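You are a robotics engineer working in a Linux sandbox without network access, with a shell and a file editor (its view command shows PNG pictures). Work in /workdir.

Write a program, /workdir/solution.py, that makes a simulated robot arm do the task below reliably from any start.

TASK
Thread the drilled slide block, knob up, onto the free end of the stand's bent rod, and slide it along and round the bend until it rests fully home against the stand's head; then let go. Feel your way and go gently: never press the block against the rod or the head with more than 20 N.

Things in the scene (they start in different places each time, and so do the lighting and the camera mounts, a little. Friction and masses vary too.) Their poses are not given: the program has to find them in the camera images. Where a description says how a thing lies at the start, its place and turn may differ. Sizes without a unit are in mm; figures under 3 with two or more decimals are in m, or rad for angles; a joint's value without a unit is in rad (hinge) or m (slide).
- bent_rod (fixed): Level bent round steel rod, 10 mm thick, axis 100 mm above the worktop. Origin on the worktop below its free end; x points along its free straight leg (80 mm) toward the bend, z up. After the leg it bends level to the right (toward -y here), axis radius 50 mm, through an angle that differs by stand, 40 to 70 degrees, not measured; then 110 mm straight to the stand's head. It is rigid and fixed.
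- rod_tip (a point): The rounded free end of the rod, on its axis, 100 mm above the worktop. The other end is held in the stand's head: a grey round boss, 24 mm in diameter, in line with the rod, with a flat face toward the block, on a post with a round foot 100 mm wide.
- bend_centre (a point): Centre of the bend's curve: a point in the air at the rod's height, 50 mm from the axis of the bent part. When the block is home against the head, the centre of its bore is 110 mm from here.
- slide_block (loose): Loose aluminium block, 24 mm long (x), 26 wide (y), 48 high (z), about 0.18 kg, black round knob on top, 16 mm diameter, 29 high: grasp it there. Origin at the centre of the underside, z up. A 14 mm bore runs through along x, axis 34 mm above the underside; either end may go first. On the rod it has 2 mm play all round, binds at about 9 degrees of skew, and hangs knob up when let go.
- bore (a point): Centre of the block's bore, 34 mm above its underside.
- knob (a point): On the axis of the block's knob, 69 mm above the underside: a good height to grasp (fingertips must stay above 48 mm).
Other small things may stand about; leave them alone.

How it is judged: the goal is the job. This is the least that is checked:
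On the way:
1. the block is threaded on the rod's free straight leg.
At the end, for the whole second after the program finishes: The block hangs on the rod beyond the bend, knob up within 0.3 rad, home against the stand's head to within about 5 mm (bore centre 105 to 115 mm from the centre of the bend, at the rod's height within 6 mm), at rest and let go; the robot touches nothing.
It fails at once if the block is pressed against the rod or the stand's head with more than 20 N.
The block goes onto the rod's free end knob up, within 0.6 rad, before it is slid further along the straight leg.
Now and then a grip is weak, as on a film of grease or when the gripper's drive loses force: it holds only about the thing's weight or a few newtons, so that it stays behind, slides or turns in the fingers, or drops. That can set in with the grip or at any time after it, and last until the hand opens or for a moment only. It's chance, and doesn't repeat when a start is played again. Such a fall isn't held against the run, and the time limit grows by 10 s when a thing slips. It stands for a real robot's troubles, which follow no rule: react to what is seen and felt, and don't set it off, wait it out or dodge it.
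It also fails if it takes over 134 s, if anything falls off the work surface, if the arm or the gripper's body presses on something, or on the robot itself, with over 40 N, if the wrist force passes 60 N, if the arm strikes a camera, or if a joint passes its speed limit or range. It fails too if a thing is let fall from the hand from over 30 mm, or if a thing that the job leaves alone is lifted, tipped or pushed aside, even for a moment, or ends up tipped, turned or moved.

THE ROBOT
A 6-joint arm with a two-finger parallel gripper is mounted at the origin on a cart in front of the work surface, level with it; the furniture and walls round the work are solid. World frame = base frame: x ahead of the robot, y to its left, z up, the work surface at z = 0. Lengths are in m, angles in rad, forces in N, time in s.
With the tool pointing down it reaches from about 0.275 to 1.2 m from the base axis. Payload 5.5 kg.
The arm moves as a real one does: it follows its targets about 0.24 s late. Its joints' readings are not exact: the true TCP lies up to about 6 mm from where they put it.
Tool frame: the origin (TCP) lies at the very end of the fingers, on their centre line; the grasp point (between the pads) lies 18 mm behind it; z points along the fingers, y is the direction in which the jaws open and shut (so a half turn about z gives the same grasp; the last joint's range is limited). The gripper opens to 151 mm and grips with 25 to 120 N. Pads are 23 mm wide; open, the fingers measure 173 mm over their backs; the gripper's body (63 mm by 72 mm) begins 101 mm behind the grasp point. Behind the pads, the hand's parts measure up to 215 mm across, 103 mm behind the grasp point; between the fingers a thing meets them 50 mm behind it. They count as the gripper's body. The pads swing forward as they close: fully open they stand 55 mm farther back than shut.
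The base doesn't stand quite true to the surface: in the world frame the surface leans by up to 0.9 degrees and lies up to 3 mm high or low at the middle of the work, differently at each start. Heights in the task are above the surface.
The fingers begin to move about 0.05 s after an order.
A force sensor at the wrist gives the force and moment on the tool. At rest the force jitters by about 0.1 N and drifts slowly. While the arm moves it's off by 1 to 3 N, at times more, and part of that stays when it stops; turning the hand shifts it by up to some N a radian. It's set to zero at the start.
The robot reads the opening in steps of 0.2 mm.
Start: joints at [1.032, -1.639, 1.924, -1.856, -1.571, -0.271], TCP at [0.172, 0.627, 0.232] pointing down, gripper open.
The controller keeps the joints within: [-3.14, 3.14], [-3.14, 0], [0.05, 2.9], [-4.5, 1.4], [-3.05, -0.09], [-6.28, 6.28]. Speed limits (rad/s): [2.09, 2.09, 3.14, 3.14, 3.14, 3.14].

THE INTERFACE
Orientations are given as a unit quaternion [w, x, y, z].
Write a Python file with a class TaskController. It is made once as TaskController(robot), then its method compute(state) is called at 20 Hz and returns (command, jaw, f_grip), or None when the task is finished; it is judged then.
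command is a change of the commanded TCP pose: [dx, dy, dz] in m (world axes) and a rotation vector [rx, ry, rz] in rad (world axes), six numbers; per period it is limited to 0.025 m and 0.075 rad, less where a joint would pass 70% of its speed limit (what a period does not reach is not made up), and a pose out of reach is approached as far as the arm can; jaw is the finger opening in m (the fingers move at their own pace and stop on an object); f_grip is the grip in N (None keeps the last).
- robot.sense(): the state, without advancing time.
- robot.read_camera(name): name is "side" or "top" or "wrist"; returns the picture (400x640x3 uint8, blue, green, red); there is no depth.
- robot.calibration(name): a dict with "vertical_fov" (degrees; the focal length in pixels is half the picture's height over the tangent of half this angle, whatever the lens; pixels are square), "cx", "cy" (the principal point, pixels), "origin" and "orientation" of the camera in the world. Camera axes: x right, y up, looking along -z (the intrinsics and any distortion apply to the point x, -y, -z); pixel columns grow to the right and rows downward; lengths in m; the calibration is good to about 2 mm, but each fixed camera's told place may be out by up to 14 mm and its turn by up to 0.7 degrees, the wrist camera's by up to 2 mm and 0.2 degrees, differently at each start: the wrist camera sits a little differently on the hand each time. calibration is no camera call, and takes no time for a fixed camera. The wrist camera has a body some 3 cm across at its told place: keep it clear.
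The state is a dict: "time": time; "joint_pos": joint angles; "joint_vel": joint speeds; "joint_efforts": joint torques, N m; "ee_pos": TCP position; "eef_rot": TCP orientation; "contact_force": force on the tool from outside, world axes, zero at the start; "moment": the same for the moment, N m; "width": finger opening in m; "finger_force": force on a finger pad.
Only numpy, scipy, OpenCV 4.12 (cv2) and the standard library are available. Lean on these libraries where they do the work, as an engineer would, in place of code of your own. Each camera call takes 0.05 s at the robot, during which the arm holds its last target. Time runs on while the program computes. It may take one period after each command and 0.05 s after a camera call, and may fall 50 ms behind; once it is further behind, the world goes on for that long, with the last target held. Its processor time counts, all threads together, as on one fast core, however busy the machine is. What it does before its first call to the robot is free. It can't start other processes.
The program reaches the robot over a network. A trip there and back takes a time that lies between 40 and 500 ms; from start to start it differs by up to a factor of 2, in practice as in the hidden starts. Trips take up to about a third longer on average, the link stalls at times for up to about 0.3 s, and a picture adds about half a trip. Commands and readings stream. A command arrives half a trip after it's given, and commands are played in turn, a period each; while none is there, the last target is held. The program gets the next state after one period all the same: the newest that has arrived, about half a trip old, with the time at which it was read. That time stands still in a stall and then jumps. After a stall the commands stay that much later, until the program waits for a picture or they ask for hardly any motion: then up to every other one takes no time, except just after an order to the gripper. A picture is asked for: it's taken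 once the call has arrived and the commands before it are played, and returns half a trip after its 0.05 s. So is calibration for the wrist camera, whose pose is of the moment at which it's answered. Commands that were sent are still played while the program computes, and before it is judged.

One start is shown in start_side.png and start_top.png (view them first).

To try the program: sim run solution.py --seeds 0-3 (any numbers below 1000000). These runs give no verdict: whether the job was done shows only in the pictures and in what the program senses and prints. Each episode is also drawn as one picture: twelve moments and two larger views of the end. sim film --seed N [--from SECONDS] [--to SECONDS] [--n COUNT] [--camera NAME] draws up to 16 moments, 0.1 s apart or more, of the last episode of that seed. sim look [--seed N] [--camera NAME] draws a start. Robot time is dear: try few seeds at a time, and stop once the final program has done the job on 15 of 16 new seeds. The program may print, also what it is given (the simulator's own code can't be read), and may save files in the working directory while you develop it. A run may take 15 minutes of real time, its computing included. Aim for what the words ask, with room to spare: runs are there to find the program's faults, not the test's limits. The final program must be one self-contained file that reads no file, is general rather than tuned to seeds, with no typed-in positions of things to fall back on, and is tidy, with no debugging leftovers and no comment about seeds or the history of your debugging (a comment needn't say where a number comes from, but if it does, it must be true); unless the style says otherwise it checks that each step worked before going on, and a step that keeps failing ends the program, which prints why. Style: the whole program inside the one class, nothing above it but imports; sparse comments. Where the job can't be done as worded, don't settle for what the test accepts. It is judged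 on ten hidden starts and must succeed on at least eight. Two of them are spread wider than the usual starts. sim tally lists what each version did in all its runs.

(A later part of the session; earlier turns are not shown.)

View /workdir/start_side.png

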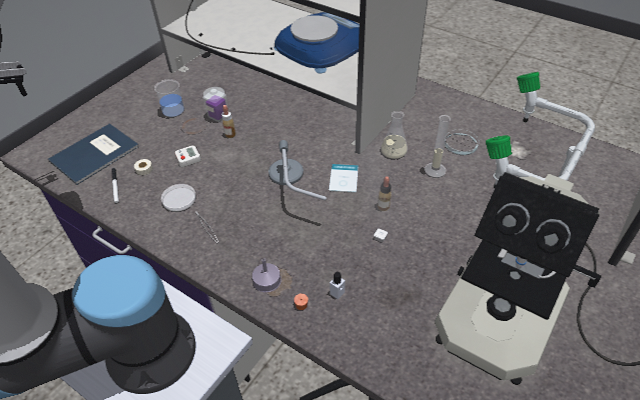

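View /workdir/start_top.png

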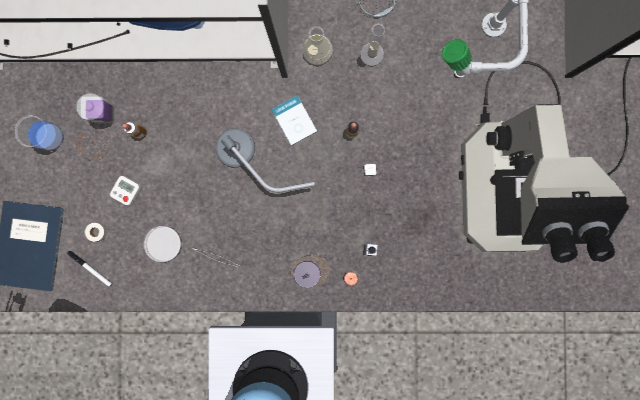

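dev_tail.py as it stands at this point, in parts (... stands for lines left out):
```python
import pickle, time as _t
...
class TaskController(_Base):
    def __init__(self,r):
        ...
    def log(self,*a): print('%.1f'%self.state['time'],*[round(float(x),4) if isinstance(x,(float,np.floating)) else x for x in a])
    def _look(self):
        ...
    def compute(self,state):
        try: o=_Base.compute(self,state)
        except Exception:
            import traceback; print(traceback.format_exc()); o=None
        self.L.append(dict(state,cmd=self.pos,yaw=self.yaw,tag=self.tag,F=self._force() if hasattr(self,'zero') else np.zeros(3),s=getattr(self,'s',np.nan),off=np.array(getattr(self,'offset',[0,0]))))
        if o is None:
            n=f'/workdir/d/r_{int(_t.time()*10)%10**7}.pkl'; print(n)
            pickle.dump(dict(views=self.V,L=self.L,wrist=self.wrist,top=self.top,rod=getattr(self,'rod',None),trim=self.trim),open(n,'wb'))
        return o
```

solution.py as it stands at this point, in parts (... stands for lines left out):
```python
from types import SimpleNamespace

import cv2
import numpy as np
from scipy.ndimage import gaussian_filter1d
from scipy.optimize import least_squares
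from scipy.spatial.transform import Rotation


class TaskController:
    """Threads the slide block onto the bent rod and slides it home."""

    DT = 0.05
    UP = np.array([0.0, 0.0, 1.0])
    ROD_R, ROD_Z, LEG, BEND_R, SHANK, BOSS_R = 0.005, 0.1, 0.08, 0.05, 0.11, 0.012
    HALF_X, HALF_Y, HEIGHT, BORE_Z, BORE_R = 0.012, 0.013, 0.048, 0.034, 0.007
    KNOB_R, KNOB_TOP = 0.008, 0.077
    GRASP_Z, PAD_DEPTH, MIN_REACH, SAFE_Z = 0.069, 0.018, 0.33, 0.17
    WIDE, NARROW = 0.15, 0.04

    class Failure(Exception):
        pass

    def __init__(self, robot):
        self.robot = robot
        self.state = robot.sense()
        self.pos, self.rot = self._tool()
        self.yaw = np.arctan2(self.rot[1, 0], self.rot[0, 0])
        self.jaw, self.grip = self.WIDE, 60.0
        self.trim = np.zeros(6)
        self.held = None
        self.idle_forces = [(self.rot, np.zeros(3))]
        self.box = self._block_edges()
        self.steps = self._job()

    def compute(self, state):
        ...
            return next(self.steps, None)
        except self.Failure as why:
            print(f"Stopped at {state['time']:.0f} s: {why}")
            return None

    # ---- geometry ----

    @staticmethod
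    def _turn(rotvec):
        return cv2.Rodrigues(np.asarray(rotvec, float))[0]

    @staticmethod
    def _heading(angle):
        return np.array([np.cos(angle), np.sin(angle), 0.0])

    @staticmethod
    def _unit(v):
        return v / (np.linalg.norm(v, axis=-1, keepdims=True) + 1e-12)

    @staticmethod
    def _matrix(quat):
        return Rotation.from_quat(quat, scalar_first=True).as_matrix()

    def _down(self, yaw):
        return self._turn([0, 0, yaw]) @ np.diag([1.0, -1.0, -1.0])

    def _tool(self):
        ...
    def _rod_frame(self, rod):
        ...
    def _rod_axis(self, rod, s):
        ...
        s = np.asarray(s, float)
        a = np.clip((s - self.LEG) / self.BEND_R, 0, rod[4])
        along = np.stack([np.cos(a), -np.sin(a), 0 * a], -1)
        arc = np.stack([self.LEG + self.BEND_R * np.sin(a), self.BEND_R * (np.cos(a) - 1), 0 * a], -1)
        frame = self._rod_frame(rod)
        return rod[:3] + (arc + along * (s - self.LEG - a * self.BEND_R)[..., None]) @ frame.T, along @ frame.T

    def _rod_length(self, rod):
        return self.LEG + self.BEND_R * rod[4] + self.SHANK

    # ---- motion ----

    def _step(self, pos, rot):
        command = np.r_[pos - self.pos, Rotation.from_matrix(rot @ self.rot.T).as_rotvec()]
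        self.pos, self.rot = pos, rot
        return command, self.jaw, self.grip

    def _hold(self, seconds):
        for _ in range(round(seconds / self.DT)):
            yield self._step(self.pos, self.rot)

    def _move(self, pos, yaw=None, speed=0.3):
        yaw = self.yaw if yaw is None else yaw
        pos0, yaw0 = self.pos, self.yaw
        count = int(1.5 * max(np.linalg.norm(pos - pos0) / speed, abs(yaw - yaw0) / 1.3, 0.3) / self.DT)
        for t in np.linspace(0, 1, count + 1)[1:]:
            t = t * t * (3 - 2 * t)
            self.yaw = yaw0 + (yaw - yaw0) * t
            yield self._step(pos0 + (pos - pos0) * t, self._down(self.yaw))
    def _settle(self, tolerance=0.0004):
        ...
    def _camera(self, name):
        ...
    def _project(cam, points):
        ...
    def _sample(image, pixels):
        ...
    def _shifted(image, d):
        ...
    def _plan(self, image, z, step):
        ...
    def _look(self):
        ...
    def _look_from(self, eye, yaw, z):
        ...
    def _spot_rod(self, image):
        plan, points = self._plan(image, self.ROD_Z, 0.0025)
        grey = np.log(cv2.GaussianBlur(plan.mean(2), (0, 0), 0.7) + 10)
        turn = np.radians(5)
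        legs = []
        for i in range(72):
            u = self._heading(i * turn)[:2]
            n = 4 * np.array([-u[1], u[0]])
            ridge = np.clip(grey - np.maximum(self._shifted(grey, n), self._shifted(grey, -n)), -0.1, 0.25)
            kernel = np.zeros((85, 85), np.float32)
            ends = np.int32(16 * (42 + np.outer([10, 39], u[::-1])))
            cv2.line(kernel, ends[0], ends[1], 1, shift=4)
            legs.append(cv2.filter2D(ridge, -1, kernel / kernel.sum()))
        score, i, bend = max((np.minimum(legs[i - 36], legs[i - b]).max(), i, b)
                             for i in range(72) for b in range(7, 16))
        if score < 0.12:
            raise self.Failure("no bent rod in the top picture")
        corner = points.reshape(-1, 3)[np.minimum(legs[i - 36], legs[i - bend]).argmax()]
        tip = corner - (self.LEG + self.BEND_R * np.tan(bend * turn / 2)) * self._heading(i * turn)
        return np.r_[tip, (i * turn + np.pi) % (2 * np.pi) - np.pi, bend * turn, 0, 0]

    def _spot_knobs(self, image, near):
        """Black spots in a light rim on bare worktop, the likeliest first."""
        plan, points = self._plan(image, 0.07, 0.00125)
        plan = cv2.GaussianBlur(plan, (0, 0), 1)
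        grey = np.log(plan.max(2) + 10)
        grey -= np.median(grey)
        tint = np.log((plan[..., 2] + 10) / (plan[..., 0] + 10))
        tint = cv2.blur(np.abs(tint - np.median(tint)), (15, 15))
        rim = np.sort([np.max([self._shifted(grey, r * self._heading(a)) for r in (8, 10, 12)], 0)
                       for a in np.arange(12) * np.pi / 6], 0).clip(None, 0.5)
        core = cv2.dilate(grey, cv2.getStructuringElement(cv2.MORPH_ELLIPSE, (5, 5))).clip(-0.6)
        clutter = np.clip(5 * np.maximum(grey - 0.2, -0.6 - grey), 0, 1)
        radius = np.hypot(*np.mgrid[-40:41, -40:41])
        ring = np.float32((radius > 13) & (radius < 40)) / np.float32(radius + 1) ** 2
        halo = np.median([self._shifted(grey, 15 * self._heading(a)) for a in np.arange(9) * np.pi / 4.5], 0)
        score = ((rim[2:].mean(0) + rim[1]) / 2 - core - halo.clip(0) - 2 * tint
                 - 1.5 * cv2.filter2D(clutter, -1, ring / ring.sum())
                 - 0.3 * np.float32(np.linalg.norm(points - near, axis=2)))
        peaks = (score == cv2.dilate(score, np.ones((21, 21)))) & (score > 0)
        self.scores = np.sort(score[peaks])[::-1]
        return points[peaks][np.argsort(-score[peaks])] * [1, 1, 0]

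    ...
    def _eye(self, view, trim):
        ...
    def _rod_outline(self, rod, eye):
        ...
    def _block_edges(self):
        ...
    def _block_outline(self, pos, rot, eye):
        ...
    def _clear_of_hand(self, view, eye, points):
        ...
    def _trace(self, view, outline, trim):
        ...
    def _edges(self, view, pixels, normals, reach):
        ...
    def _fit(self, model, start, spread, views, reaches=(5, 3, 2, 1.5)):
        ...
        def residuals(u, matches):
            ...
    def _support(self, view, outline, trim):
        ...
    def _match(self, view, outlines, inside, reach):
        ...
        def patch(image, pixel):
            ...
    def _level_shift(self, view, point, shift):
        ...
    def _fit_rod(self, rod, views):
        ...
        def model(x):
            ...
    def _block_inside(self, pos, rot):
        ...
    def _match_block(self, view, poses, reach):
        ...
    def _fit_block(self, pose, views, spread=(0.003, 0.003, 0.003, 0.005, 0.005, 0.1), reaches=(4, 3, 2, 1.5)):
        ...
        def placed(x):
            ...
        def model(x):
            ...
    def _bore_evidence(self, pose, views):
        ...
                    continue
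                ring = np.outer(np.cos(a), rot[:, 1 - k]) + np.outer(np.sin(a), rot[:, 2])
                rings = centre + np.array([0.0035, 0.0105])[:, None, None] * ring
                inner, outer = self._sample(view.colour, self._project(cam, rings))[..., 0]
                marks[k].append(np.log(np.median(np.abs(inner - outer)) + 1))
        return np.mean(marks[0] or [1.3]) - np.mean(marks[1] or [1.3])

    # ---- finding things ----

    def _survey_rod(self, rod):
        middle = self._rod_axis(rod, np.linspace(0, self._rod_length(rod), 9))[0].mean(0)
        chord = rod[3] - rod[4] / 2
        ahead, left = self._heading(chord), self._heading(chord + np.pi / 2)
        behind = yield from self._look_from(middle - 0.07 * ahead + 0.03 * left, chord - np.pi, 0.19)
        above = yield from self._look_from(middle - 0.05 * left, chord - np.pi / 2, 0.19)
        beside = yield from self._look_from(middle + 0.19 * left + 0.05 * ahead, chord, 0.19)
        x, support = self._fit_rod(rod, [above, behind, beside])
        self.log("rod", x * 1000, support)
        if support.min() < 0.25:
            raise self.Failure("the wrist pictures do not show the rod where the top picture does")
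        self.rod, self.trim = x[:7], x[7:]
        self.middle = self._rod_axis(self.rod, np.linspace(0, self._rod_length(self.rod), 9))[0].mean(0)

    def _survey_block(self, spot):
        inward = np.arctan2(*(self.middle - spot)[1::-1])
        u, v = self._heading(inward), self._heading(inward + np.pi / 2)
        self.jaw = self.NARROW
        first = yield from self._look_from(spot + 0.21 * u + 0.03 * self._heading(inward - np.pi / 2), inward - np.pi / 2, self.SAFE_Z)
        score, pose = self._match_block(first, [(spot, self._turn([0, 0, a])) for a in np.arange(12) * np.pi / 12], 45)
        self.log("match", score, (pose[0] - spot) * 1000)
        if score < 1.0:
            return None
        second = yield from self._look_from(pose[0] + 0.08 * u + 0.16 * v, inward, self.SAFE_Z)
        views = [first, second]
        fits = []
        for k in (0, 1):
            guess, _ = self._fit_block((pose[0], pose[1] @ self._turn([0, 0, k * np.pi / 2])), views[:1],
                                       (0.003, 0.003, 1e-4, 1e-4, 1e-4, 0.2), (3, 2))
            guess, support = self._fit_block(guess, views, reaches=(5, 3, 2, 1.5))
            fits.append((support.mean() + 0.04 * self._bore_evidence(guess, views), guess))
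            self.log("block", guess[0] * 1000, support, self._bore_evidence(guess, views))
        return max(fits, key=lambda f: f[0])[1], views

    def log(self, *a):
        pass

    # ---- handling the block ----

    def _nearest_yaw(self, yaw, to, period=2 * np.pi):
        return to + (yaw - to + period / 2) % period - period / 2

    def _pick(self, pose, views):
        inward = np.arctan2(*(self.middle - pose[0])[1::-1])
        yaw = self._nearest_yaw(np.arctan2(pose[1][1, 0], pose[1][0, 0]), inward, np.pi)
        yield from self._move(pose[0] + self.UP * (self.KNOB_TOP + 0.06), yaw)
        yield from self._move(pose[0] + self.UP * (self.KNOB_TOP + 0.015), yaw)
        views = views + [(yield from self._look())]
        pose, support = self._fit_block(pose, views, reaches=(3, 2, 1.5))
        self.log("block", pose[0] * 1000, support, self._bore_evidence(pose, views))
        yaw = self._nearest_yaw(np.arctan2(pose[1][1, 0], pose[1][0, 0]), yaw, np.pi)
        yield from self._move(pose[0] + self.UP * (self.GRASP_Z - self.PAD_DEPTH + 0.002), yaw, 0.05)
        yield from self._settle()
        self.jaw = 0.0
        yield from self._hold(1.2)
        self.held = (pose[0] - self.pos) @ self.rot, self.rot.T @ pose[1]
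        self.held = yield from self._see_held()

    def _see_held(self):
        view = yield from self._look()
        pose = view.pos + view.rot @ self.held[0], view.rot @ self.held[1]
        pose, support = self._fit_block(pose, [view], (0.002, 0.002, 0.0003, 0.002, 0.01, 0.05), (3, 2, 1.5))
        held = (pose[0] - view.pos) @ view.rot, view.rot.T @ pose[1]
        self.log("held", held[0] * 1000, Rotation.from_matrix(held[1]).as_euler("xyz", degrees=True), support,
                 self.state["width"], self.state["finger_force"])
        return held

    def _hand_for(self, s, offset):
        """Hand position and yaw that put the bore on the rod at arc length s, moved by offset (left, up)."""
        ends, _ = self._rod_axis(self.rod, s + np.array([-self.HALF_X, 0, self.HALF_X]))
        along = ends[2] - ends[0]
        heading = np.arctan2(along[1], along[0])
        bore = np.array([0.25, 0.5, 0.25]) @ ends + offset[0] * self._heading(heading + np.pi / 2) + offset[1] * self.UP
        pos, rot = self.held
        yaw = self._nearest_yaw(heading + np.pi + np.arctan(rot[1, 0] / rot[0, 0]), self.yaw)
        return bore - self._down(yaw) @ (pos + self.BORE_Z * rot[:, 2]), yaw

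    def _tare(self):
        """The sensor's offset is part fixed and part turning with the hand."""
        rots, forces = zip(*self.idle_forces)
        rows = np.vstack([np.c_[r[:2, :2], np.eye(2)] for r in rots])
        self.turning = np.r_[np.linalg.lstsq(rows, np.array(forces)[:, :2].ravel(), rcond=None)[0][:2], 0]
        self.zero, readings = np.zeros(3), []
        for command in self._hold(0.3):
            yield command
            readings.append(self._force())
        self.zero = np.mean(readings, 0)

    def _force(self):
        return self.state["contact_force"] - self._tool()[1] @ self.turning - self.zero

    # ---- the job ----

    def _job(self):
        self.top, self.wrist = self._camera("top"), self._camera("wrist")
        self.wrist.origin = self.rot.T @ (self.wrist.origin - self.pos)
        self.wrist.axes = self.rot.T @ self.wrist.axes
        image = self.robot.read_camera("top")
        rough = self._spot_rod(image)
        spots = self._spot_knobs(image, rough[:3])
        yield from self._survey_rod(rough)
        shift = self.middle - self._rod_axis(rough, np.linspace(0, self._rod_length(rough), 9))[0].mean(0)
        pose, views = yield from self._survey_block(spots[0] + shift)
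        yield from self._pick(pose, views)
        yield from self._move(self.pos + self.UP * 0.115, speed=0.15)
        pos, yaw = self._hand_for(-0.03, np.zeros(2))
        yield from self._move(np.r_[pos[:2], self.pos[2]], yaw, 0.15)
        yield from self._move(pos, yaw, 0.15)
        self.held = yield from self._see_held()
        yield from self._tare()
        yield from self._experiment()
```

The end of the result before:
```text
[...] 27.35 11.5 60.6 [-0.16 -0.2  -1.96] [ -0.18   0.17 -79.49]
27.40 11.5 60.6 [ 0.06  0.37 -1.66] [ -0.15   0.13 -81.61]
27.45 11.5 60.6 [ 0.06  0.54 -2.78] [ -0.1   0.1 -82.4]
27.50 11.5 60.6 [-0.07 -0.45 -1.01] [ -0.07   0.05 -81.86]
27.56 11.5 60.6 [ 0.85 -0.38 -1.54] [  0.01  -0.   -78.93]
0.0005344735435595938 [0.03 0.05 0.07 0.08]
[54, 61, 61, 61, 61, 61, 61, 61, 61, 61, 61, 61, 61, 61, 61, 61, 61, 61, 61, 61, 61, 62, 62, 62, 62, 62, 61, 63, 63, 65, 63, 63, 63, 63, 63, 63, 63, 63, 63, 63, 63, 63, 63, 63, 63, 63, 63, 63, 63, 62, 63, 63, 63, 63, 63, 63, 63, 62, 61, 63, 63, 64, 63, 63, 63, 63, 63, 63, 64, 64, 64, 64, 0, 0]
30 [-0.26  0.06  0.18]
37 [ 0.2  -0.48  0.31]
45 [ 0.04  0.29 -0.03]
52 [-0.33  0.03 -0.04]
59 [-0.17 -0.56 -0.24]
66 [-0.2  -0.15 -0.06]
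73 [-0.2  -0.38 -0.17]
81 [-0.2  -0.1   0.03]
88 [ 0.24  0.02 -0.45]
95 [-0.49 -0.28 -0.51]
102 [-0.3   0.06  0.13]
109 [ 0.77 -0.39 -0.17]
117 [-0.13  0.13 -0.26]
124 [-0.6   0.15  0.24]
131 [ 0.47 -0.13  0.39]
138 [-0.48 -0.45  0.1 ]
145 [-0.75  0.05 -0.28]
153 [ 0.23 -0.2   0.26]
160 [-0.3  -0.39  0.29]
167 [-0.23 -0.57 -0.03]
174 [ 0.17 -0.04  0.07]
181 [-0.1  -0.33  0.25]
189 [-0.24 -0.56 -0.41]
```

```bash
cd /workdir; python3 - <<'E'
s=open('solution.py').read()
s=s.replace('''    class Failure(Exception):
        pass
''','''    class Failure(Exception):
        """The job cannot go on."""

    class Lost(Exception):
        """The fingers have shut on nothing."""
''')
s=s.replace("self.WIDE, 60.0","self.WIDE, 40.0")
s=s.replace('''    def _step(self, pos, rot):
''','''    def _step(self, pos, rot):
        if self.held is not None and self.state["width"] < 0.005:
            self.held = None
            raise self.Lost
''')
s=s.replace('''    def _rod_length(self, rod):
        return self.LEG + self.BEND_R * rod[4] + self.SHANK
''','''    def _rod_length(self, rod):
        return self.LEG + self.BEND_R * rod[4] + self.SHANK

    def _rod_points(self, rod):
        return self._rod_axis(rod, np.linspace(0, self._rod_length(rod), 120))[0]

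    def _bore_at(self, s):
        """Centre and heading of the bore with most play on the rod at arc length s."""
        ends, _ = self._rod_axis(self.rod, s + np.array([-self.HALF_X, 0, self.HALF_X]))
        return np.array([0.25, 0.5, 0.25]) @ ends, self._bearing(ends[2] - ends[0])

    def _arc_length(self, point):
        s = np.arange(-0.06, self._rod_length(self.rod) + 0.01, 0.002)
        axis, along = self._rod_axis(self.rod, s)
        i = np.linalg.norm(axis - point, axis=1).argmin()
        return s[i] + (point - axis[i]) @ along[i]
''')
s=s.replace('''    @staticmethod
    def _unit(v):''','''    @staticmethod
    def _bearing(v):
        return np.arctan2(v[1], v[0])

    @staticmethod
    def _nearest(angle, to, period=2 * np.pi):
        return to + (angle - to + period / 2) % period - period / 2

    @staticmethod
    def _unit(v):''')
s=s.replace("np.arctan2(self.rot[1, 0], self.rot[0, 0])","self._bearing(self.rot[:, 0])")
s=s.replace("(i * turn + np.pi) % (2 * np.pi) - np.pi","self._nearest(i * turn, 0)")
s=s.replace("def _spot_knobs(self, image, near):","def _spot_knobs(self, image, rod):")
s=s.replace('''                 - 0.3 * np.float32(np.linalg.norm(points - near, axis=2)))
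        peaks = (score == cv2.dilate(score, np.ones((21, 21)))) & (score > 0)
        self.scores = np.sort(score[peaks])[::-1]
        return points[peaks][np.argsort(-score[peaks])] * [1, 1, 0]
''','''                 - 0.3 * np.float32(np.linalg.norm(points - rod[:3], axis=2)))
        peaks = (score == cv2.dilate(score, np.ones((21, 21)))) & (score > 0)
        spots, score = points[peaks], score[peaks]
        on_rod = cdist(self._project(self.top, spots), self._project(self.top, self._rod_points(rod))).min(1) < 7
        return spots[np.argsort(0.3 * on_rod - score)] * [1, 1, 0]
''')
s=s.replace("from scipy.spatial.transform","from scipy.spatial.distance import cdist\nfrom scipy.spatial.transform")
s=s[:s.index("    # ---- finding things ----")]+'''    # ---- finding things ----

    def log(self, *a):
        pass

    def _survey_rod(self, rough):
        middle = self._rod_points(rough).mean(0)
        chord = rough[3] - rough[4] / 2
        ahead, left = self._heading(chord), self._heading(chord + np.pi / 2)
        behind = yield from self._look_from(middle - 0.07 * ahead + 0.03 * left, chord - np.pi, 0.19)
        above = yield from self._look_from(middle - 0.05 * left, chord - np.pi / 2, 0.19)
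        beside = yield from self._look_from(middle + 0.19 * left + 0.05 * ahead, chord, 0.19)
        x, support = self._fit_rod(rough, [above, behind, beside])
        self.log("rod", x * 1000, support)
        if support.min() < 0.25:
            raise self.Failure("the wrist pictures do not show the rod where the top picture does")
        self.rod, self.trim = x[:7], x[7:]
        self.middle = self._rod_points(self.rod).mean(0)
        self.home = self._rod_length(self.rod) - self.HALF_X

    def _survey_block(self, spot):
        """The pose of the block near a spot on the worktop and the views of it, or None."""
        spot = np.r_[spot[:2], self.rod[2] - self.ROD_Z]
        inward = self._bearing(self.middle - spot)
        u, v = self._heading(inward), self._heading(inward + np.pi / 2)
        self.jaw = self.NARROW
        if self.pos[2] < self.SAFE_Z - 0.01:
            yield from self._move(np.r_[self.pos[:2], self.SAFE_Z])
        first = yield from self._look_from(spot + 0.21 * u - 0.04 * v, inward - np.pi / 2, self.SAFE_Z)
        score, pose = self._match_block(first, [(spot, self._turn([0, 0, a])) for a in np.arange(12) * np.pi / 12], 60)
        self.log("match", score, (pose[0] - spot) * 1000)
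        if score < 1.0:
            return None
        views = [first, (yield from self._look_from(pose[0] + 0.08 * u + 0.16 * v, inward, self.SAFE_Z))]
        fits = []
        for turn in (0, np.pi / 2):
            guess = pose[0], pose[1] @ self._turn([0, 0, turn])
            guess, _ = self._fit_block(guess, views[:1], (0.003, 0.003, 1e-4, 1e-4, 1e-4, 0.2), (3, 2))
            guess, support = self._fit_block(guess, views, reaches=(6, 3, 2, 1.5))
            fits.append((support.mean() + 0.04 * self._bore_evidence(guess, views), guess))
            self.log("block", guess[0] * 1000, support, self._bore_evidence(guess, views))
        score, pose = max(fits, key=lambda fit: fit[0])
        return (pose, views) if score > 0.3 else None

    def _find_hanging(self):
        """Lets go, rises and looks; returns the pose of the block on the rod and its arc length, or None."""
        yield from self._open()
        yield from self._move(self.pos + 0.045 * self.UP, speed=0.08)
        view = yield from self._look()
        poses = []
        for s in np.arange(max(self.s - 0.07, 0.0), min(self.s + 0.02, self.home + 0.004), 0.004):
            bore, heading = self._bore_at(s)
            poses.append((bore - (self.BORE_Z + self.BORE_R - self.ROD_R) * self.UP, self._turn([0, 0, heading])))
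        if not poses:
            return None
        score, pose = self._match_block(view, poses, 4)
        pose, support = self._fit_block(pose, [view], (0.003, 0.002, 0.0002, 0.05, 0.005, 0.1), (3, 2, 1.5))
        s = self._arc_length(pose[0] + self.BORE_Z * pose[1][:, 2])
        self.log("hanging", score, support, "s", s * 1000, "gap", (self.home - s) * 1000,
                 Rotation.from_matrix(pose[1]).as_euler("xyz", degrees=True))
        return (pose, s) if score > 1.0 and support[0] > 0.2 else None

    def _check_grip(self, tolerance):
        """Looks at the held block; returns whether it still sits as grasped, and how far it seems to have sunk."""
        view = yield from self._look()
        pos, rot = view.pos + view.rot @ self.held[0], view.rot @ self.held[1]
        fits = []
        for sunk in (0, 0.005, 0.01, 0.015, 0.02):
            pose, support = self._fit_block((pos - sunk * self.UP, rot), [view],
                                            (0.001, 0.001, 0.003, 0.002, 0.003, 0.05), (2, 1.5))
            fits.append((support[0] + 0.04 * (sunk == 0), pose))
        support, pose = max(fits, key=lambda fit: fit[0])
        cam = self._eye(view, self.trim)
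        moved = np.linalg.norm(self._project(cam, pose[0]) - self._project(cam, pos))
        turned = self._bearing(rot.T @ pose[1][:, 0])
        firm = self.state["finger_force"] > 0.5 * self.grip
        self.log("grip", "moved", moved, "turned", turned, (pose[0] - pos) @ rot * 1000, np.array([f[0] for f in fits]),
                 self.state["width"], self.state["finger_force"])
        sunk = (pos - pose[0])[2] if support > 0.22 else 0.015
        return firm and support > 0.22 and moved < tolerance and abs(turned) < 0.06, sunk

    # ---- force ----

    def _tare(self):
        """The sensor's offset is part fixed and part turning with the hand."""
        rots, forces = zip(*self.idle_forces)
        rows = np.vstack([np.c_[r[:2, :2], np.eye(2)] for r in rots])
        self.turning = np.r_[np.linalg.lstsq(rows, np.array(forces)[:, :2].ravel(), rcond=None)[0][:2], 0]
        self.zero, readings = np.zeros(3), []
        for command in self._hold(0.3):
            yield command
            readings.append(self._force())
        self.zero = np.mean(readings, 0)

    def _force(self):
        return self.state["contact_force"] - self._tool()[1] @ self.turning - self.zero

    # ---- handling the block ----

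    def _open(self):
        self.held = None
        for self.jaw in np.linspace(self.state["width"], 0.02, 8):
            yield self._step(self.pos, self.rot)
        self.jaw = self.NARROW
        for command in self._hold(3):
            if self.state["width"] > 0.018:
                return
            yield command
        raise self.Failure("the fingers do not open")

    def _grasp(self, pose, yaw):
        """Comes down over the knob and shuts slowly, since the pads push down as they squeeze."""
        knob = pose[0] + self.GRASP_Z * pose[1][:, 2]
        yield from self._move(knob - (self.PAD_DEPTH - 0.002) * self.UP, yaw, 0.05)
        self.jaw = 0.022
        yield from self._settle()
        for self.jaw in np.r_[np.linspace(0.02, 0.008, 12), np.zeros(40)]:
            yield self._step(self.pos, self.rot)
            if self.jaw == 0 and self.state["finger_force"] > 0.8 * self.grip:
                break
        if self.state["width"] < 0.008 or self.state["finger_force"] < 0.8 * self.grip:
            return False
        pos, rot = self._tool()
        block = rot.T @ self._turn([0, 0, self._bearing(pose[1][:, 0])])
        self.held = (knob - pos) @ rot * [1, 0, 1] - self.GRASP_Z * block[:, 2], block
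        return True

    def _grasp_yaw(self, pose):
        """Jaws across the bore and the camera toward the stand, unless the rod is in the fingers' way."""
        inward = self._bearing(self.middle - pose[0])
        options = []
        for skew in np.radians([0, 15, -15, 30, -30, 45, -45, 60, -60, 75, -75, 88]):
            yaw = self._nearest(self._bearing(pose[1][:, 0]) + skew, inward, np.pi)
            rod = np.abs((self._rod_points(self.rod) - pose[0]) @ self._down(yaw))
            options.append((min((rod[:, :2] - [0.018, 0.048]).max(1).min(), 0.008), yaw))
        room, yaw = max(options, key=lambda option: option[0])
        self.log("room", room, yaw)
        if room < -0.002:
            raise self.Failure("the block stands too close under the rod to be grasped")
        return yaw

    def _pick(self, pose, views):
        """Grasps the standing block and lifts it a little; returns whether it came along."""
        yaw = self._grasp_yaw(pose)
        yield from self._move(np.r_[pose[0][:2], self.SAFE_Z - 0.02], yaw)
        yield from self._move(pose[0] + (self.ROD_Z + 0.012) * self.UP)
        views = views + [(yield from self._look())]
        pose, support = self._fit_block(pose, views, reaches=(3, 2, 1.5))
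        self.log("block", pose[0] * 1000, support, self._bore_evidence(pose, views))
        self.spot = pose[0]
        if not (yield from self._grasp(pose, self._grasp_yaw(pose))):
            yield from self._open()
            return False
        rod = self._rod_points(self.rod)[:, :2]
        away = pose[0][:2] - rod[cdist(rod, [pose[0][:2]]).argmin()]
        away *= max(0.03 / np.linalg.norm(away) - 1, 0)
        self.origin = self.pos + np.r_[away, 0], self.yaw
        yield from self._move(self.origin[0] + 0.012 * self.UP, speed=0.03)
        good, sunk = yield from self._check_grip(1.5)
        if not good:
            yield from self._set_down(sunk)
        return good

    def _set_down(self, sunk):
        """Feels the block down onto the place it was taken from, and lets go."""
        low = self.origin[0][2] + max(sunk, 0)
        if self.pos[2] > low + 0.015:
            yield from self._move(np.r_[self.pos[:2], low + 0.008], speed=0.1)
            yield from self._settle()
            yield from self._tare()
            while self._force()[2] < 1.2 and self.pos[2] > self.origin[0][2]:
                yield self._step(self.pos - 0.002 * self.DT * self.UP, self.rot)
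        else:
            yield from self._move(np.r_[self.pos[:2], min(low + 0.005, self.pos[2])], speed=0.02)
            yield from self._settle(0.001)
        self.spot = self.pos
        yield from self._open()

    def _carry(self, pos, yaw):
        """Takes the block over the rod and the things on the worktop to above pos."""
        high = self.rod[2] + 0.07
        yield from self._move(np.r_[self.pos[:2], high], speed=0.15)
        yield from self._move(np.r_[pos[:2], high], yaw, 0.15)

    # ---- along the rod ----

    def _hand_for(self, s):
        """Hand position and yaw that put the bore on the rod at arc length s, the camera trailing."""
        bore, heading = self._bore_at(s)
        bore = bore + self.offset[0] * self._heading(heading + np.pi / 2) + self.offset[1] * self.UP
        pos, rot = self.held
        yaw = self._nearest(heading + np.pi + self._nearest(self._bearing(rot[:, 0]), 0, np.pi), self.yaw)
        return bore - self._down(yaw) @ (pos + self.BORE_Z * rot[:, 2]), yaw

    def _felt(self):
        """Measured arc length and (left, up) offset of the bore, and the force along, left and up."""
        pos, rot = self._tool()
        bore = pos + rot @ (self.held[0] + self.BORE_Z * self.held[1][:, 2])
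        s = self._arc_length(bore)
        centre, heading = self._bore_at(s)
        frame = self._turn([0, 0, heading])
        return s, ((bore - centre) @ frame)[1:], self._force() @ frame

    def _pace(self, s):
        """Slow enough at the tip and at the head that a touch is felt before it grows hard."""
        bend_end = self.LEG + self.BEND_R * self.rod[4]
        return 0.001 * np.interp(
            s, [-0.03, -0.0135, -0.008, 0.003, self.LEG - 0.02, self.LEG - 0.01, bend_end + 0.01, bend_end + 0.02,
                self.home - 0.012, self.home - 0.0025], [20, 1.3, 1.3, 10, 11, 8, 8, 11, 11, 1.0])

    def _follow(self, stop):
        """Slides on, giving way to side forces; returns "there", "blocked" or "weak"."""
        forces, aim = [], self.offset
        caution, stamp, furthest, idle, weak = 1.0, None, -1.0, 0, 0
        while self.s < stop:
            s, offset, force = self._felt()
            forces = forces[-2:] + [force]
            force = np.mean(forces, 0)
            side, total = np.linalg.norm(force[1:]), np.linalg.norm(force)
            # Aiming from the measured place keeps the link's delay out of the loop.
            if side > 1.3:
                aim = np.clip(offset + 0.0007 * force[1:] / side, -0.006, 0.006)
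            gap = aim - self.offset
            self.offset = self.offset + gap * min(1.0, 0.004 * self.DT / (np.linalg.norm(gap) + 1e-9))
            caution = 0.0 if total > 1.6 else min(1.0, caution + self.DT / 1.5)
            speed = min(self._pace(self.s), 0.002 + 0.02 * caution ** 2) * np.clip((4.5 - total) / 3, 0, 1)
            if force[0] < -3:
                self.s = max(min(self.s, s), self.s - 0.01 * self.DT)
            elif self.state["time"] != stamp:
                self.s += speed * self.DT
            stamp = self.state["time"]
            furthest, idle = (s, 0) if s > furthest + 0.0007 else (furthest, idle + self.DT)
            weak = weak + self.DT if self.state["finger_force"] < 0.5 * self.grip else 0
            if idle > 4 or (force[0] < -3 and s > self.home - 0.0025):
                self.s = min(self.s, s)
                return "blocked"
            if weak > 0.2 and s > 0.012:
                return "weak"
            pos, self.yaw = self._hand_for(self.s)
            yield self._step(pos, self._down(self.yaw))
        return "there"

    def _thread(self):
        """Brings the block to the tip and onto the rod; if it cannot, puts it back and returns False."""
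        self.offset = np.zeros(2)
        pos, yaw = self._hand_for(self.STAGE)
        yield from self._carry(pos, yaw - 2 * np.pi * (yaw > 4.9))
        for lift in (0, 0.003, -0.003):
            self.s, self.offset = self.STAGE, self.offset * [1, 0] + [0, lift]
            yield from self._move(*self._hand_for(self.s), speed=0.1)
            good, sunk = yield from self._check_grip(1.7)
            if not good:
                break
            yield from self._tare()
            result = yield from self._follow(0.025)
            self.log("thread", result, self.s * 1000, self.offset * 1000)
            if self.s > 0.012:
                return True
            yield from self._move(*self._hand_for(self.STAGE), speed=0.015)
        yield from self._carry(*self.origin)
        yield from self._set_down(sunk)
        return False

    def _slide(self):
        """Slides until the block meets the head, sticks or shifts in the fingers."""
        for stop in (0.025, self.LEG - 0.02, self.LEG + self.BEND_R * self.rod[4] + 0.02, self.home - 0.015):
            if self.s < stop + 0.005:
                result = yield from self._follow(stop)
                self.log("slide", result, self.s * 1000, self.offset * 1000)
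                if result != "there" or not (yield from self._check_grip(3.0))[0]:
                    return
        result = yield from self._follow(self.home + 0.004)
        self.log("head", result, (self.s - self.home) * 1000, self.offset * 1000)
        yield from self._move(*self._hand_for(self.s))

    def _regrasp(self, pose, s):
        yaw = self._nearest(self._bore_at(s)[1] + np.pi, self.yaw)
        yield from self._move(np.r_[pose[0][:2], self.pos[2]], yaw, 0.1)
        yield from self._settle()
        yield from self._tare()
        self.zero[2] -= self.WEIGHT
        if not (yield from self._grasp(pose, yaw)):
            return False
        self.s, self.offset = s, np.zeros(2)
        yield from self._move(*self._hand_for(s), speed=0.004)
        yield from self._settle(0.001)
        return True

    # ---- the job ----

    def _job(self):
        self.top, self.wrist = self._camera("top"), self._camera("wrist")
        self.wrist.origin = self.rot.T @ (self.wrist.origin - self.pos)
        self.wrist.axes = self.rot.T @ self.wrist.axes
        image = self.robot.read_camera("top")
        rough = self._spot_rod(image)
        spots = self._spot_knobs(image, rough)[:3]
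        yield from self._survey_rod(rough)
        spots = list(spots + self.middle - self._rod_points(rough).mean(0))
        hanging = None
        for _ in range(7):
            self.s = -1.0
            try:
                if hanging:
                    on_rod = yield from self._regrasp(*hanging)
                    self.s = hanging[1]
                else:
                    if not spots:
                        raise self.Failure("the block is not to be found on the worktop")
                    found = yield from self._survey_block(spots.pop(0))
                    if not found:
                        continue
                    on_rod = (yield from self._pick(*found)) and (yield from self._thread())
                    if not on_rod:
                        spots = [self.spot]
                        continue
                if on_rod:
                    yield from self._slide()
            except self.Lost:
                print("The block slipped out of the fingers.")
            spots = [self._tool()[0]]
            hanging = yield from self._find_hanging()
            if hanging and hanging[1] > self.home - 0.002:
                print("The block is home.")
                return
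        raise self.Failure("too many attempts have failed")
'''
s=s.replace("    WIDE, NARROW = 0.15, 0.04","    WIDE, NARROW, STAGE, WEIGHT = 0.15, 0.04, -0.035, 1.8")
s=s.replace("            raise self.Lost\n","            raise self.Lost\n")
open('solution.py','w').write(s)
t=open('dev_tail.py').read()
t=t.replace("            n=f'/workdir","""            ff=[(l['time'],l['finger_force'],l['width']) for l in self.L if l['held']]
            w=[x for x in ff if x[1]<25]
            if w: print('WEAK',w[0],w[-1],len(w))
            on=[l for l in self.L if l['held'] and l['s']>-.03]
            if on: print('maxF thread/slide/head',[round(max([np.linalg.norm(l['F']) for l in on if a<l['s']<=b] or [0]),1) for a,b in ((-.03,.025),(.025,self.home-.005),(self.home-.005,1))])
            n=f'/workdir""").replace("cmd=self.pos,","cmd=self.pos,held=self.held is not None,")
open('dev_tail.py','w').write(t)
E
cat solution.py dev_tail.py > dev.py; sim run dev.py --seeds 2,9,20,54
```

```text
seed 2: ran (91.26 s, 2.56 s of it while the program computed)
  peaks (forces smoothed over 0.04 s; joint_speed as a share of its limit): {'wrist_N': 7.61, 'joint_speed': 0.53}
  printed:
    14.8 rod [ 560.32  -35.79   96.75 1330.    908.8     2.35   -4.77    0.79   -1.34   -0.2     1.69    1.26   -0.84] [0.59 0.42 0.5 ]
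    18.5 match 0.6898 [-18.67  48.5   -0.  ]
    21.6 match 1.3966 [ 3.23 -1.17 -0.  ]
    25.3 block [ 497.18 -319.88   -5.16] [0.49 0.49] 2.9464
    25.3 block [ 497.58 -319.74   -5.43] [0.39 0.36] -3.088
    25.3 room 0.008 2.1048
    28.6 block [ 497.13 -319.72   -5.47] [0.44 0.52 0.59] 2.9691
    28.6 room 0.008 2.1068
    34.3 grip moved 0.2149 turned 0.0091 [ 0.18 -0.11  0.22] [0.54 0.32 0.37 0.34 0.34] 0.0129 39.9849
    40.5 grip moved 0.3079 turned 0.0051 [ 0.17 -0.09  0.96] [0.46 0.35 0.27 0.28 0.23] 0.0129 39.9868
    52.6 thread there 25.384 [0. 0.]
    52.6 slide there 25.384 [0. 0.]
    54.1 grip moved 0.2881 turned -0.0001 [0.15 0.   1.03] [0.43 0.33 0.29 0.24 0.23] 0.0129 39.9877
    57.5 slide there 60.1261 [0. 0.]
    59.0 grip moved 0.2914 turned 0.0061 [0.6  0.29 2.29] [0.42 0.3  0.24 0.24 0.18] 0.0129 39.9885
    69.5 slide there 145.5335 [0. 0.]
    71.1 grip moved 0.3504 turned 0.0076 [-0.02 -0.05  0.7 ] [0.42 0.33 0.25 0.22 0.21] 0.0129 40.0361
    77.7 slide there 208.474 [0.1  0.58]
    79.5 grip moved 0.3303 turned 0.0011 [0.44 0.32 1.8 ] [0.49 0.37 0.29 0.28 0.23] 0.0129 40.031
    86.0 head blocked 0.2292 [0.31 1.02]
    89.6 hanging 1.4708 [0.53] s 223.6372 gap -0.1972 [-1.27 -0.17 25.79]
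    The block is home.
    maxF thread/slide/head [np.float64(0.8), np.float64(2.0), np.float64(6.8)]
    /workdir/d/r_2196050.pkl
seed 9: ran (84.54 s, 1.85 s of it while the program computed)
  peaks (forces smoothed over 0.04 s; joint_speed as a share of its limit): {'wrist_N': 7.02, 'joint_speed': 0.52}
  printed:
    13.0 rod [ 559.65 -148.83   95.81 1774.61  855.4     7.74    9.64   -0.51   -1.16   -0.26    2.12   -0.21    1.11] [0.38 0.41 0.67]
    16.2 match 1.4699 [ 5.28 -0.87  0.  ]
    19.7 block [ 587.7  -168.96   -4.24] [0.5  0.51] 3.0743
    19.7 block [ 587.59 -168.73   -4.24] [0.41 0.38] -3.0187
    19.7 room 0.008 3.1087
    23.4 block [ 587.46 -169.03   -4.68] [0.47 0.53 0.49] 2.8136
    23.4 room 0.008 3.1076
    28.6 grip moved 0.0461 turned -0.019 [-0.06  0.02  0.1 ] [0.42 0.28 0.22 0.21 0.24] 0.0129 40.0002
    37.2 grip moved 0.2073 turned -0.0113 [-0.07  0.08 -0.23] [0.43 0.42 0.22 0.2  0.24] 0.0129 39.9871
    49.3 thread there 25.384 [0. 0.]
    49.3 slide there 25.384 [0. 0.]
    50.5 grip moved 0.1097 turned -0.0024 [-0.12  0.05  0.26] [0.41 0.24 0.23 0.2  0.18] 0.0129 39.9867
    53.8 slide there 60.1261 [0. 0.]
    55.0 grip moved 0.1767 turned -0.0157 [-0.05  0.08 -0.21] [0.42 0.25 0.24 0.22 0.24] 0.0129 39.9863
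    65.2 slide there 143.2346 [0. 0.]
    66.6 grip moved 0.1384 turned 0.0017 [0.07 0.04 0.08] [0.42 0.17 0.18 0.19 0.19] 0.0129 39.9861
    72.4 slide there 205.9346 [0. 0.]
    73.8 grip moved 0.1161 turned -0.0006 [-0.3  -0.01  1.03] [0.46 0.32 0.26 0.25 0.23] 0.0129 39.9867
    79.7 head blocked -0.0249 [0.36 0.48]
    83.0 hanging 1.2114 [0.51] s 220.031 gap 0.7389 [-0.05  0.04 53.63]
    The block is home.
    maxF thread/slide/head [np.float64(0.6), np.float64(1.1), np.float64(6.1)]
    /workdir/d/r_2195971.pkl
seed 20: ran (83.67 s, 2.25 s of it while the program computed)
  peaks (forces smoothed over 0.04 s; joint_speed as a share of its limit): {'wrist_N': 7.1, 'joint_speed': 0.5}
  printed:
    13.4 rod [ 494.11  -91.09   97.27 1608.88  998.86    1.92    5.83    0.06   -0.65   -0.17    1.03    0.13    2.6 ] [0.5  0.46 0.61]
    16.9 match 1.2606 [-1.41 -5.34  0.  ]
    20.2 block [ 478.62 -427.77    0.5 ] [0.51 0.59] 1.7896
    20.2 block [ 478.56 -427.03   -0.61] [0.36 0.43] -1.561
    20.2 room 0.008 0.6528
    23.2 block [ 478.63 -427.86    0.49] [0.51 0.58 0.53] 1.7592
    23.2 room 0.008 0.658
    28.4 grip moved 0.2115 turned 0.0002 [-0.11  0.12 -0.44] [0.47 0.41 0.2  0.18 0.18] 0.0129 39.9789
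    34.7 grip moved 0.6762 turned 0.0102 [ 0.31 -0.43  0.99] [0.59 0.52 0.34 0.3  0.32] 0.0129 39.9842
    46.9 thread there 25.384 [0. 0.]
    46.9 slide there 25.384 [0. 0.]
    48.1 grip moved 0.6918 turned 0.0093 [ 0.3  -0.45  0.85] [0.53 0.48 0.37 0.29 0.31] 0.0129 39.9856
    51.5 slide there 60.1261 [0. 0.]
    52.7 grip moved 0.384 turned -0.0048 [ 0.48 -0.18  1.38] [0.47 0.42 0.3  0.24 0.25] 0.0129 39.9865
    63.7 slide there 150.445 [0. 0.]
    65.1 grip moved 0.3415 turned 0.0098 [ 0.64 -0.11  1.7 ] [0.5  0.41 0.29 0.25 0.23] 0.0129 39.9869
    70.9 slide there 213.145 [0. 0.]
    72.3 grip moved 0.3111 turned -0.0133 [ 0.15 -0.13  0.84] [0.48 0.44 0.32 0.26 0.22] 0.0129 39.9901
    78.8 head blocked 0.4268 [0.24 0.49]
    82.0 hanging 1.243 [0.49] s 228.1071 gap -0.164 [-2.58 -0.13 34.69]
    The block is home.
    maxF thread/slide/head [np.float64(0.6), np.float64(1.1), np.float64(6.3)]
    /workdir/d/r_2195943.pkl
seed 54: ran (80.32 s, 1.84 s of it while the program computed)
  peaks (forces smoothed over 0.04 s; joint_speed as a share of its limit): {'wrist_N': 9.33, 'joint_speed': 0.59}
  printed:
    12.6 rod [ 385.3  -185.54   93.86 1648.93 1160.21    8.07   -2.7     0.14   -0.33   -0.38   -0.05   -0.06    1.1 ] [0.48 0.46 0.41]
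    15.6 match 1.5 [-4.48 -3.46  0.  ]
    18.8 block [ 407.55 -178.09   -4.78] [0.48 0.37] 3.0304
    18.8 block [ 407.77 -178.95   -7.6 ] [0.34 0.37] -2.7017
    18.8 room 0.0044 0.0232
    22.4 block [ 407.47 -177.86   -4.87] [0.47 0.38 0.61] 3.1522
    22.4 room 0.0044 0.0346
    27.7 grip moved 0.683 turned 0.0076 [ 0.5   0.26 -0.31] [0.63 0.36 0.32 0.29 0.3 ] 0.013 39.9452
    31.3 grip moved 0.6747 turned 0.0052 [ 0.5   0.15 -0.07] [0.64 0.51 0.34 0.32 0.26] 0.013 39.9452
    43.3 thread there 25.384 [0. 0.]
    43.3 slide there 25.384 [0. 0.]
    44.4 grip moved 0.6537 turned 0.0046 [0.48 0.11 0.05] [0.66 0.61 0.33 0.32 0.29] 0.013 39.9507
    47.7 slide there 60.1261 [0. 0.]
    48.8 grip moved 0.6088 turned 0.0089 [ 0.42 -0.01  0.54] [0.67 0.59 0.31 0.3  0.28] 0.013 39.9739
    61.5 slide there 158.4475 [0.32 0.63]
    62.9 grip moved 0.6412 turned -0.0017 [ 0.49  0.3  -0.67] [0.59 0.54 0.28 0.28 0.25] 0.013 39.9911
    68.9 slide there 221.1475 [0.32 0.63]
    70.2 grip moved 0.7286 turned -0.0156 [ 0.56  0.37 -1.44] [0.55 0.51 0.26 0.26 0.26] 0.013 40.0111
    75.7 head blocked -0.3258 [0.62 1.11]
    78.8 hanging 1.4093 [0.53] s 235.7795 gap 0.2311 [-1.68  0.12 27.6 ]
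    The block is home.
    maxF thread/slide/head [np.float64(0.6), np.float64(2.0), np.float64(4.9)]
    /workdir/d/r_2196275.pkl
seed 2 drawn, picture: /workdir/pics/film_11_2.png
seed 9 drawn, picture: /workdir/pics/film_11_9.png
seed 20 drawn, picture: /workdir/pics/film_11_20.png
seed 54 drawn, picture: /workdir/pics/film_11_54.png
4 run
```

View /workdir/pics/film_11_54.png

View /workdir/pics/film_11_20.png

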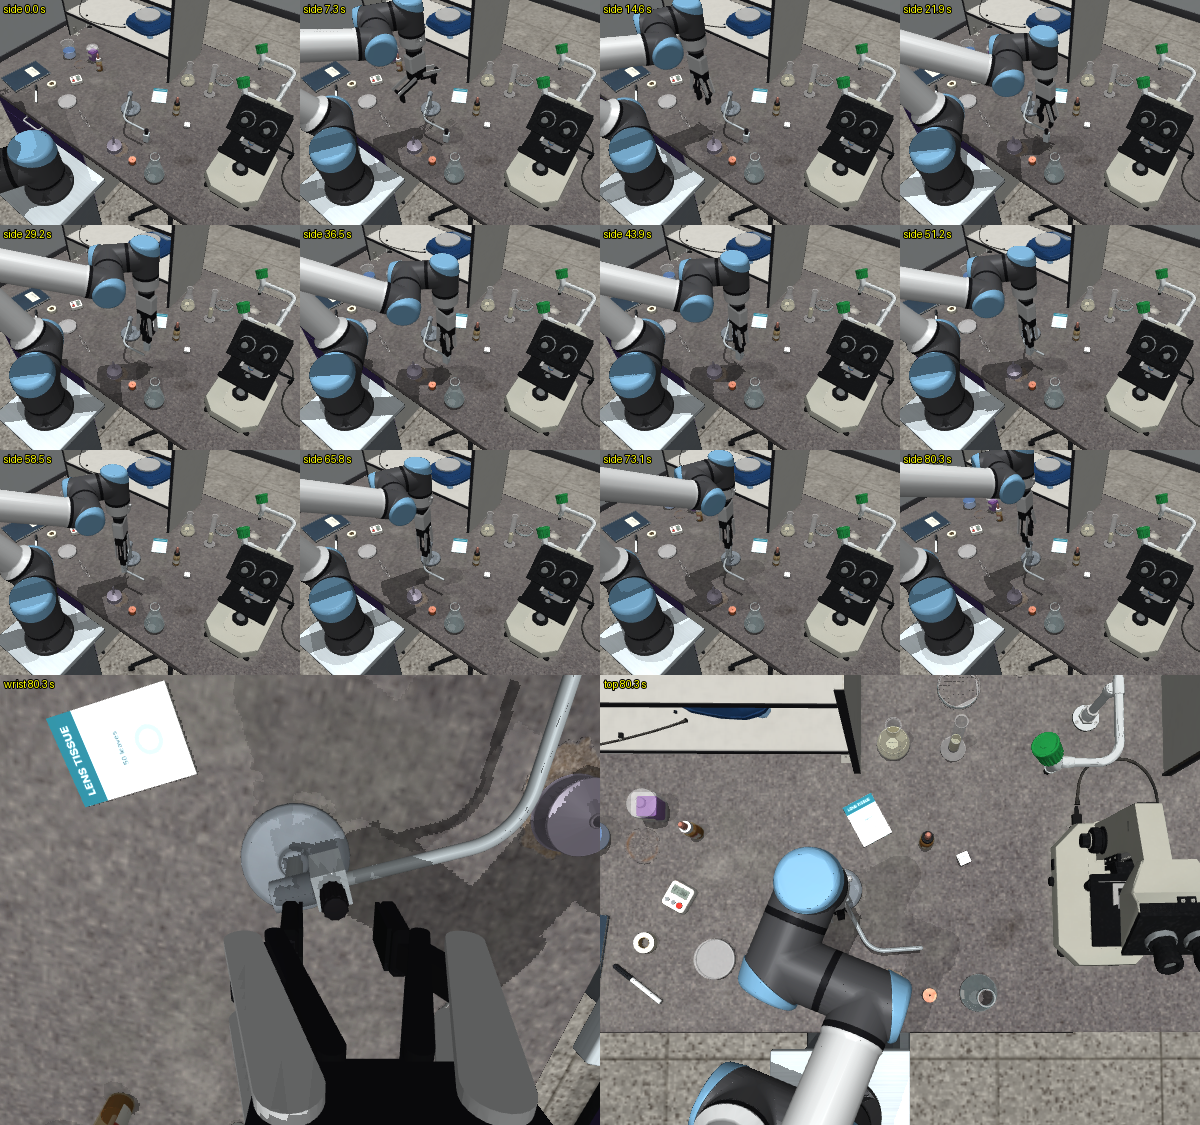

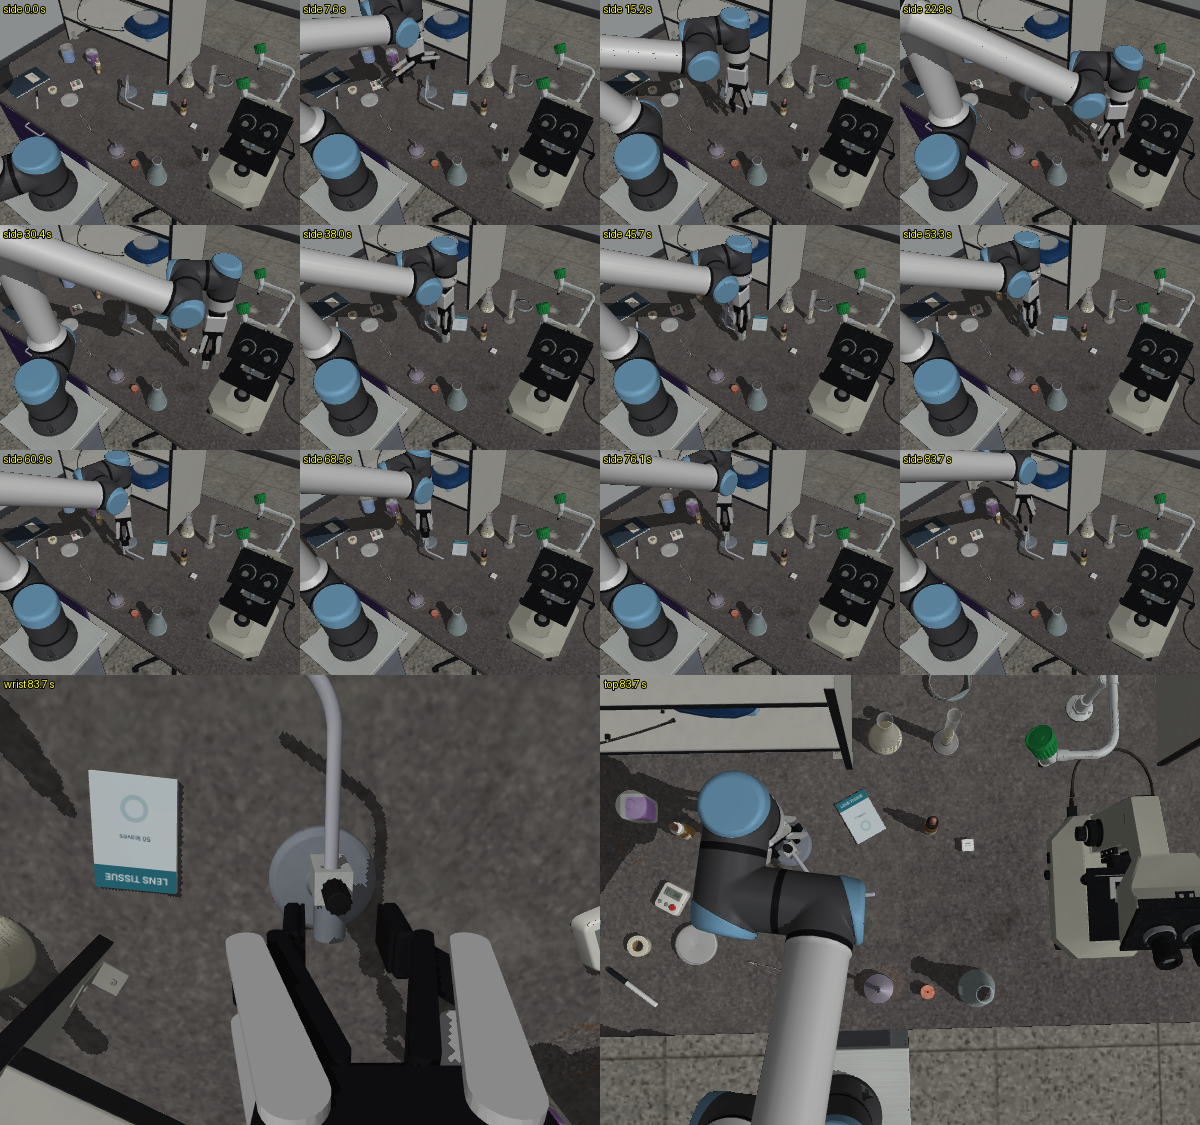

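```bash
cd /workdir; python3 - <<'E'
s=open('solution.py').read()
s=s.replace("for stop in (0.025, self.LEG - 0.02, self.LEG +","for stop in (0.025, self.LEG +")
s=s.replace("            hanging = yield from self._find_hanging()\n","            hanging = (yield from self._find_hanging()) if self.s > -self.HALF_X else None\n")
open('solution.py','w').write(s)
E
cat > inj.py <<'E'
    fired=None; n=0
    def _carry(self,pos,yaw):
        self.tc=self.state['time']; self.n+=1
        yield from _Base._carry(self,pos,yaw); self.tc=None
    tc=None; rest=0
    def _step(self,pos,rot):
        c,j,g=_Base._step(self,pos,rot)
        if self.held is None: self.rest=0
        elif self.rest==0 and PLAN and PLAN[0][0](self):
            _,self.wj,self.rest=PLAN.pop(0); print('INJECT',self.state['time'],self.wj,self.rest)
        if self.rest>0: self.rest-=1; j=self.wj
        return c,j,g
E
cat solution.py dev_tail.py inj.py > dev.py; cat >> dev.py <<'E'
PLAN=[(lambda c:c.tc and c.state['time']>c.tc+2.0,.0159,60),(lambda c:c.s>.09,.0159,40)]
E
sim run dev.py --seeds 3,4
```

```text
seed 3: ran (88.49 s, 2.72 s of it while the program computed)
  peaks (forces smoothed over 0.04 s; joint_speed as a share of its limit): {'wrist_N': 10.71, 'joint_speed': 0.55}
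  printed:
    13.6 rod [ 488.41  -59.82   95.18 1645.78 1152.47   -1.1    -1.78    0.07   -0.49   -0.3     1.16   -0.19    1.5 ] [0.56 0.47 0.61]
    16.8 match 1.4066 [ 1.63 -0.76 -0.  ]
    20.1 block [ 489.6  -164.44   -4.34] [0.49 0.44] 0.9958
    20.1 block [ 489.26 -164.07   -6.19] [0.38 0.36] -1.138
    20.1 room 0.008 0.7464
    22.9 block [ 489.74 -164.3    -4.49] [0.46 0.45 0.45] 0.9686
    22.9 room 0.008 0.7581
    27.9 grip moved 0.9141 turned -0.0079 [ 0.61 -0.02 -0.37] [0.49 0.44 0.24 0.22 0.19] 0.0129 39.9948
    INJECT 29.9583 0.0159 60
    33.8 grip moved 0.9051 turned -0.005 [ 0.65 -0.11 -0.19] [0.48 0.42 0.23 0.19 0.2 ] 0.0129 40.6168
    45.8 thread there 25.384 [0. 0.]
    45.8 slide there 25.384 [0. 0.]
    47.0 grip moved 0.9994 turned -0.0007 [ 0.59 -0.17 -0.57] [0.44 0.36 0.25 0.22 0.2 ] 0.0129 40.6347
    INJECT 53.8417 0.0159 40
    54.4 slide weak 94.8633 [0. 0.]
    57.1 hanging 1.4225 [0.41] s 92.7073 gap 142.9163 [ 0.19 -0.18 81.69]
    70.8 slide there 157.7996 [0. 0.]
    72.0 grip moved 0.4528 turned 0.0213 [ 0.17  0.38 -0.63] [0.36 0.23 0.22 0.21 0.19] 0.0129 39.9617
    77.8 slide there 221.0496 [0. 0.]
    79.0 grip moved 0.2527 turned 0.0033 [ 0.28  0.2  -0.48] [0.3  0.2  0.18 0.19 0.15] 0.0129 39.9657
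    83.4 head blocked -1.5546 [0.02 0.49]
    86.9 hanging 1.3541 [0.39] s 234.7785 gap 0.845 [-0.35 -0.19 25.47]
    The block is home.
    WEAK (30.35, 6.32005107763689, 0.015498000000000001) (54.3917, 1.7012312514452788, 0.015876) 63
    maxF thread/slide/head [np.float64(0.7), np.float64(12.4), np.float64(4.9)]
    /workdir/d/r_2198326.pkl
seed 4: ran (101.62 s, 2.46 s of it while the program computed)
  peaks (forces smoothed over 0.04 s; joint_speed as a share of its limit): {'wrist_N': 13.07, 'joint_speed': 0.53}
  printed:
    12.9 rod [ 564.98   27.01   95.25 1322.21  904.54    9.97   11.18    0.04   -0.95   -0.3     1.      0.57    2.74] [0.42 0.36 0.72]
    15.9 match 1.3906 [ 2.46 -9.43 -0.  ]
    19.1 block [ 544.95 -274.34   -3.4 ] [0.46 0.42] 2.6374
    19.1 block [ 545.06 -274.93   -4.92] [0.32 0.34] -2.6455
    19.1 room 0.008 1.8819
    21.6 block [ 544.74 -274.18   -3.73] [0.39 0.47 0.49] 2.7282
    21.6 room 0.008 1.8931
    26.4 grip moved 5.1768 turned -0.0077 [ -0.26   0.19 -12.73] [0.33 0.37 0.5  0.5  0.28] 0.013 29.6486
    31.6 match 1.3826 [ 0.71 -0.85 -0.  ]
    34.8 block [ 545.52 -273.94   -3.47] [0.46 0.43] 2.6533
    34.8 block [ 545.73 -274.62   -5.2 ] [0.33 0.33] -2.7254
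    34.8 room 0.008 1.8808
    37.3 block [ 545.3  -273.95   -3.77] [0.42 0.46 0.5 ] 2.8423
    37.3 room 0.008 1.8894
    42.2 grip moved 0.8835 turned -0.0014 [0.25 0.69 0.35] [0.51 0.5  0.25 0.24 0.28] 0.0132 39.8894
    INJECT 44.275 0.0159 60
    48.2 grip moved 0.5553 turned -0.0004 [0.25 0.38 0.09] [0.45 0.36 0.2  0.19 0.23] 0.0132 40.7878
    60.3 thread there 25.384 [0. 0.]
    60.3 slide there 25.384 [0. 0.]
    61.4 grip moved 0.6049 turned -0.0057 [ 0.09  0.42 -0.22] [0.42 0.2  0.21 0.23 0.2 ] 0.0132 40.8053
    INJECT 68.225 0.0159 40
    68.8 slide weak 94.4633 [0. 0.]
    71.3 hanging 1.416 [0.51] s 93.1291 gap 130.0979 [ 1.63 -0.04 60.77]
    82.8 slide there 145.4282 [0. 0.]
    84.1 grip moved 0.5542 turned 0.0005 [ 0.23  0.48 -1.09] [0.45 0.39 0.22 0.21 0.2 ] 0.0132 39.874
    89.9 slide there 208.6782 [0. 0.]
    91.1 grip moved 0.6063 turned 0.0054 [-0.24  0.41  0.29] [0.46 0.44 0.24 0.23 0.22] 0.0132 39.8769
    97.1 head blocked 0.0221 [0.11 0.48]
    100.0 hanging 1.4674 [0.47] s 222.9865 gap 0.2405 [-1.71  0.1  22.42]
    The block is home.
    WEAK (25.7167, 22.469339153176406, 0.013797) (68.725, 1.9442681366490433, 0.015876) 68
    maxF thread/slide/head [np.float64(0.7), np.float64(16.5), np.float64(6.0)]
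    /workdir/d/r_2198820.pkl
seed 3 drawn, picture: /workdir/pics/film_13_3.png
seed 4 drawn, picture: /workdir/pics/film_13_4.png
2 run
```

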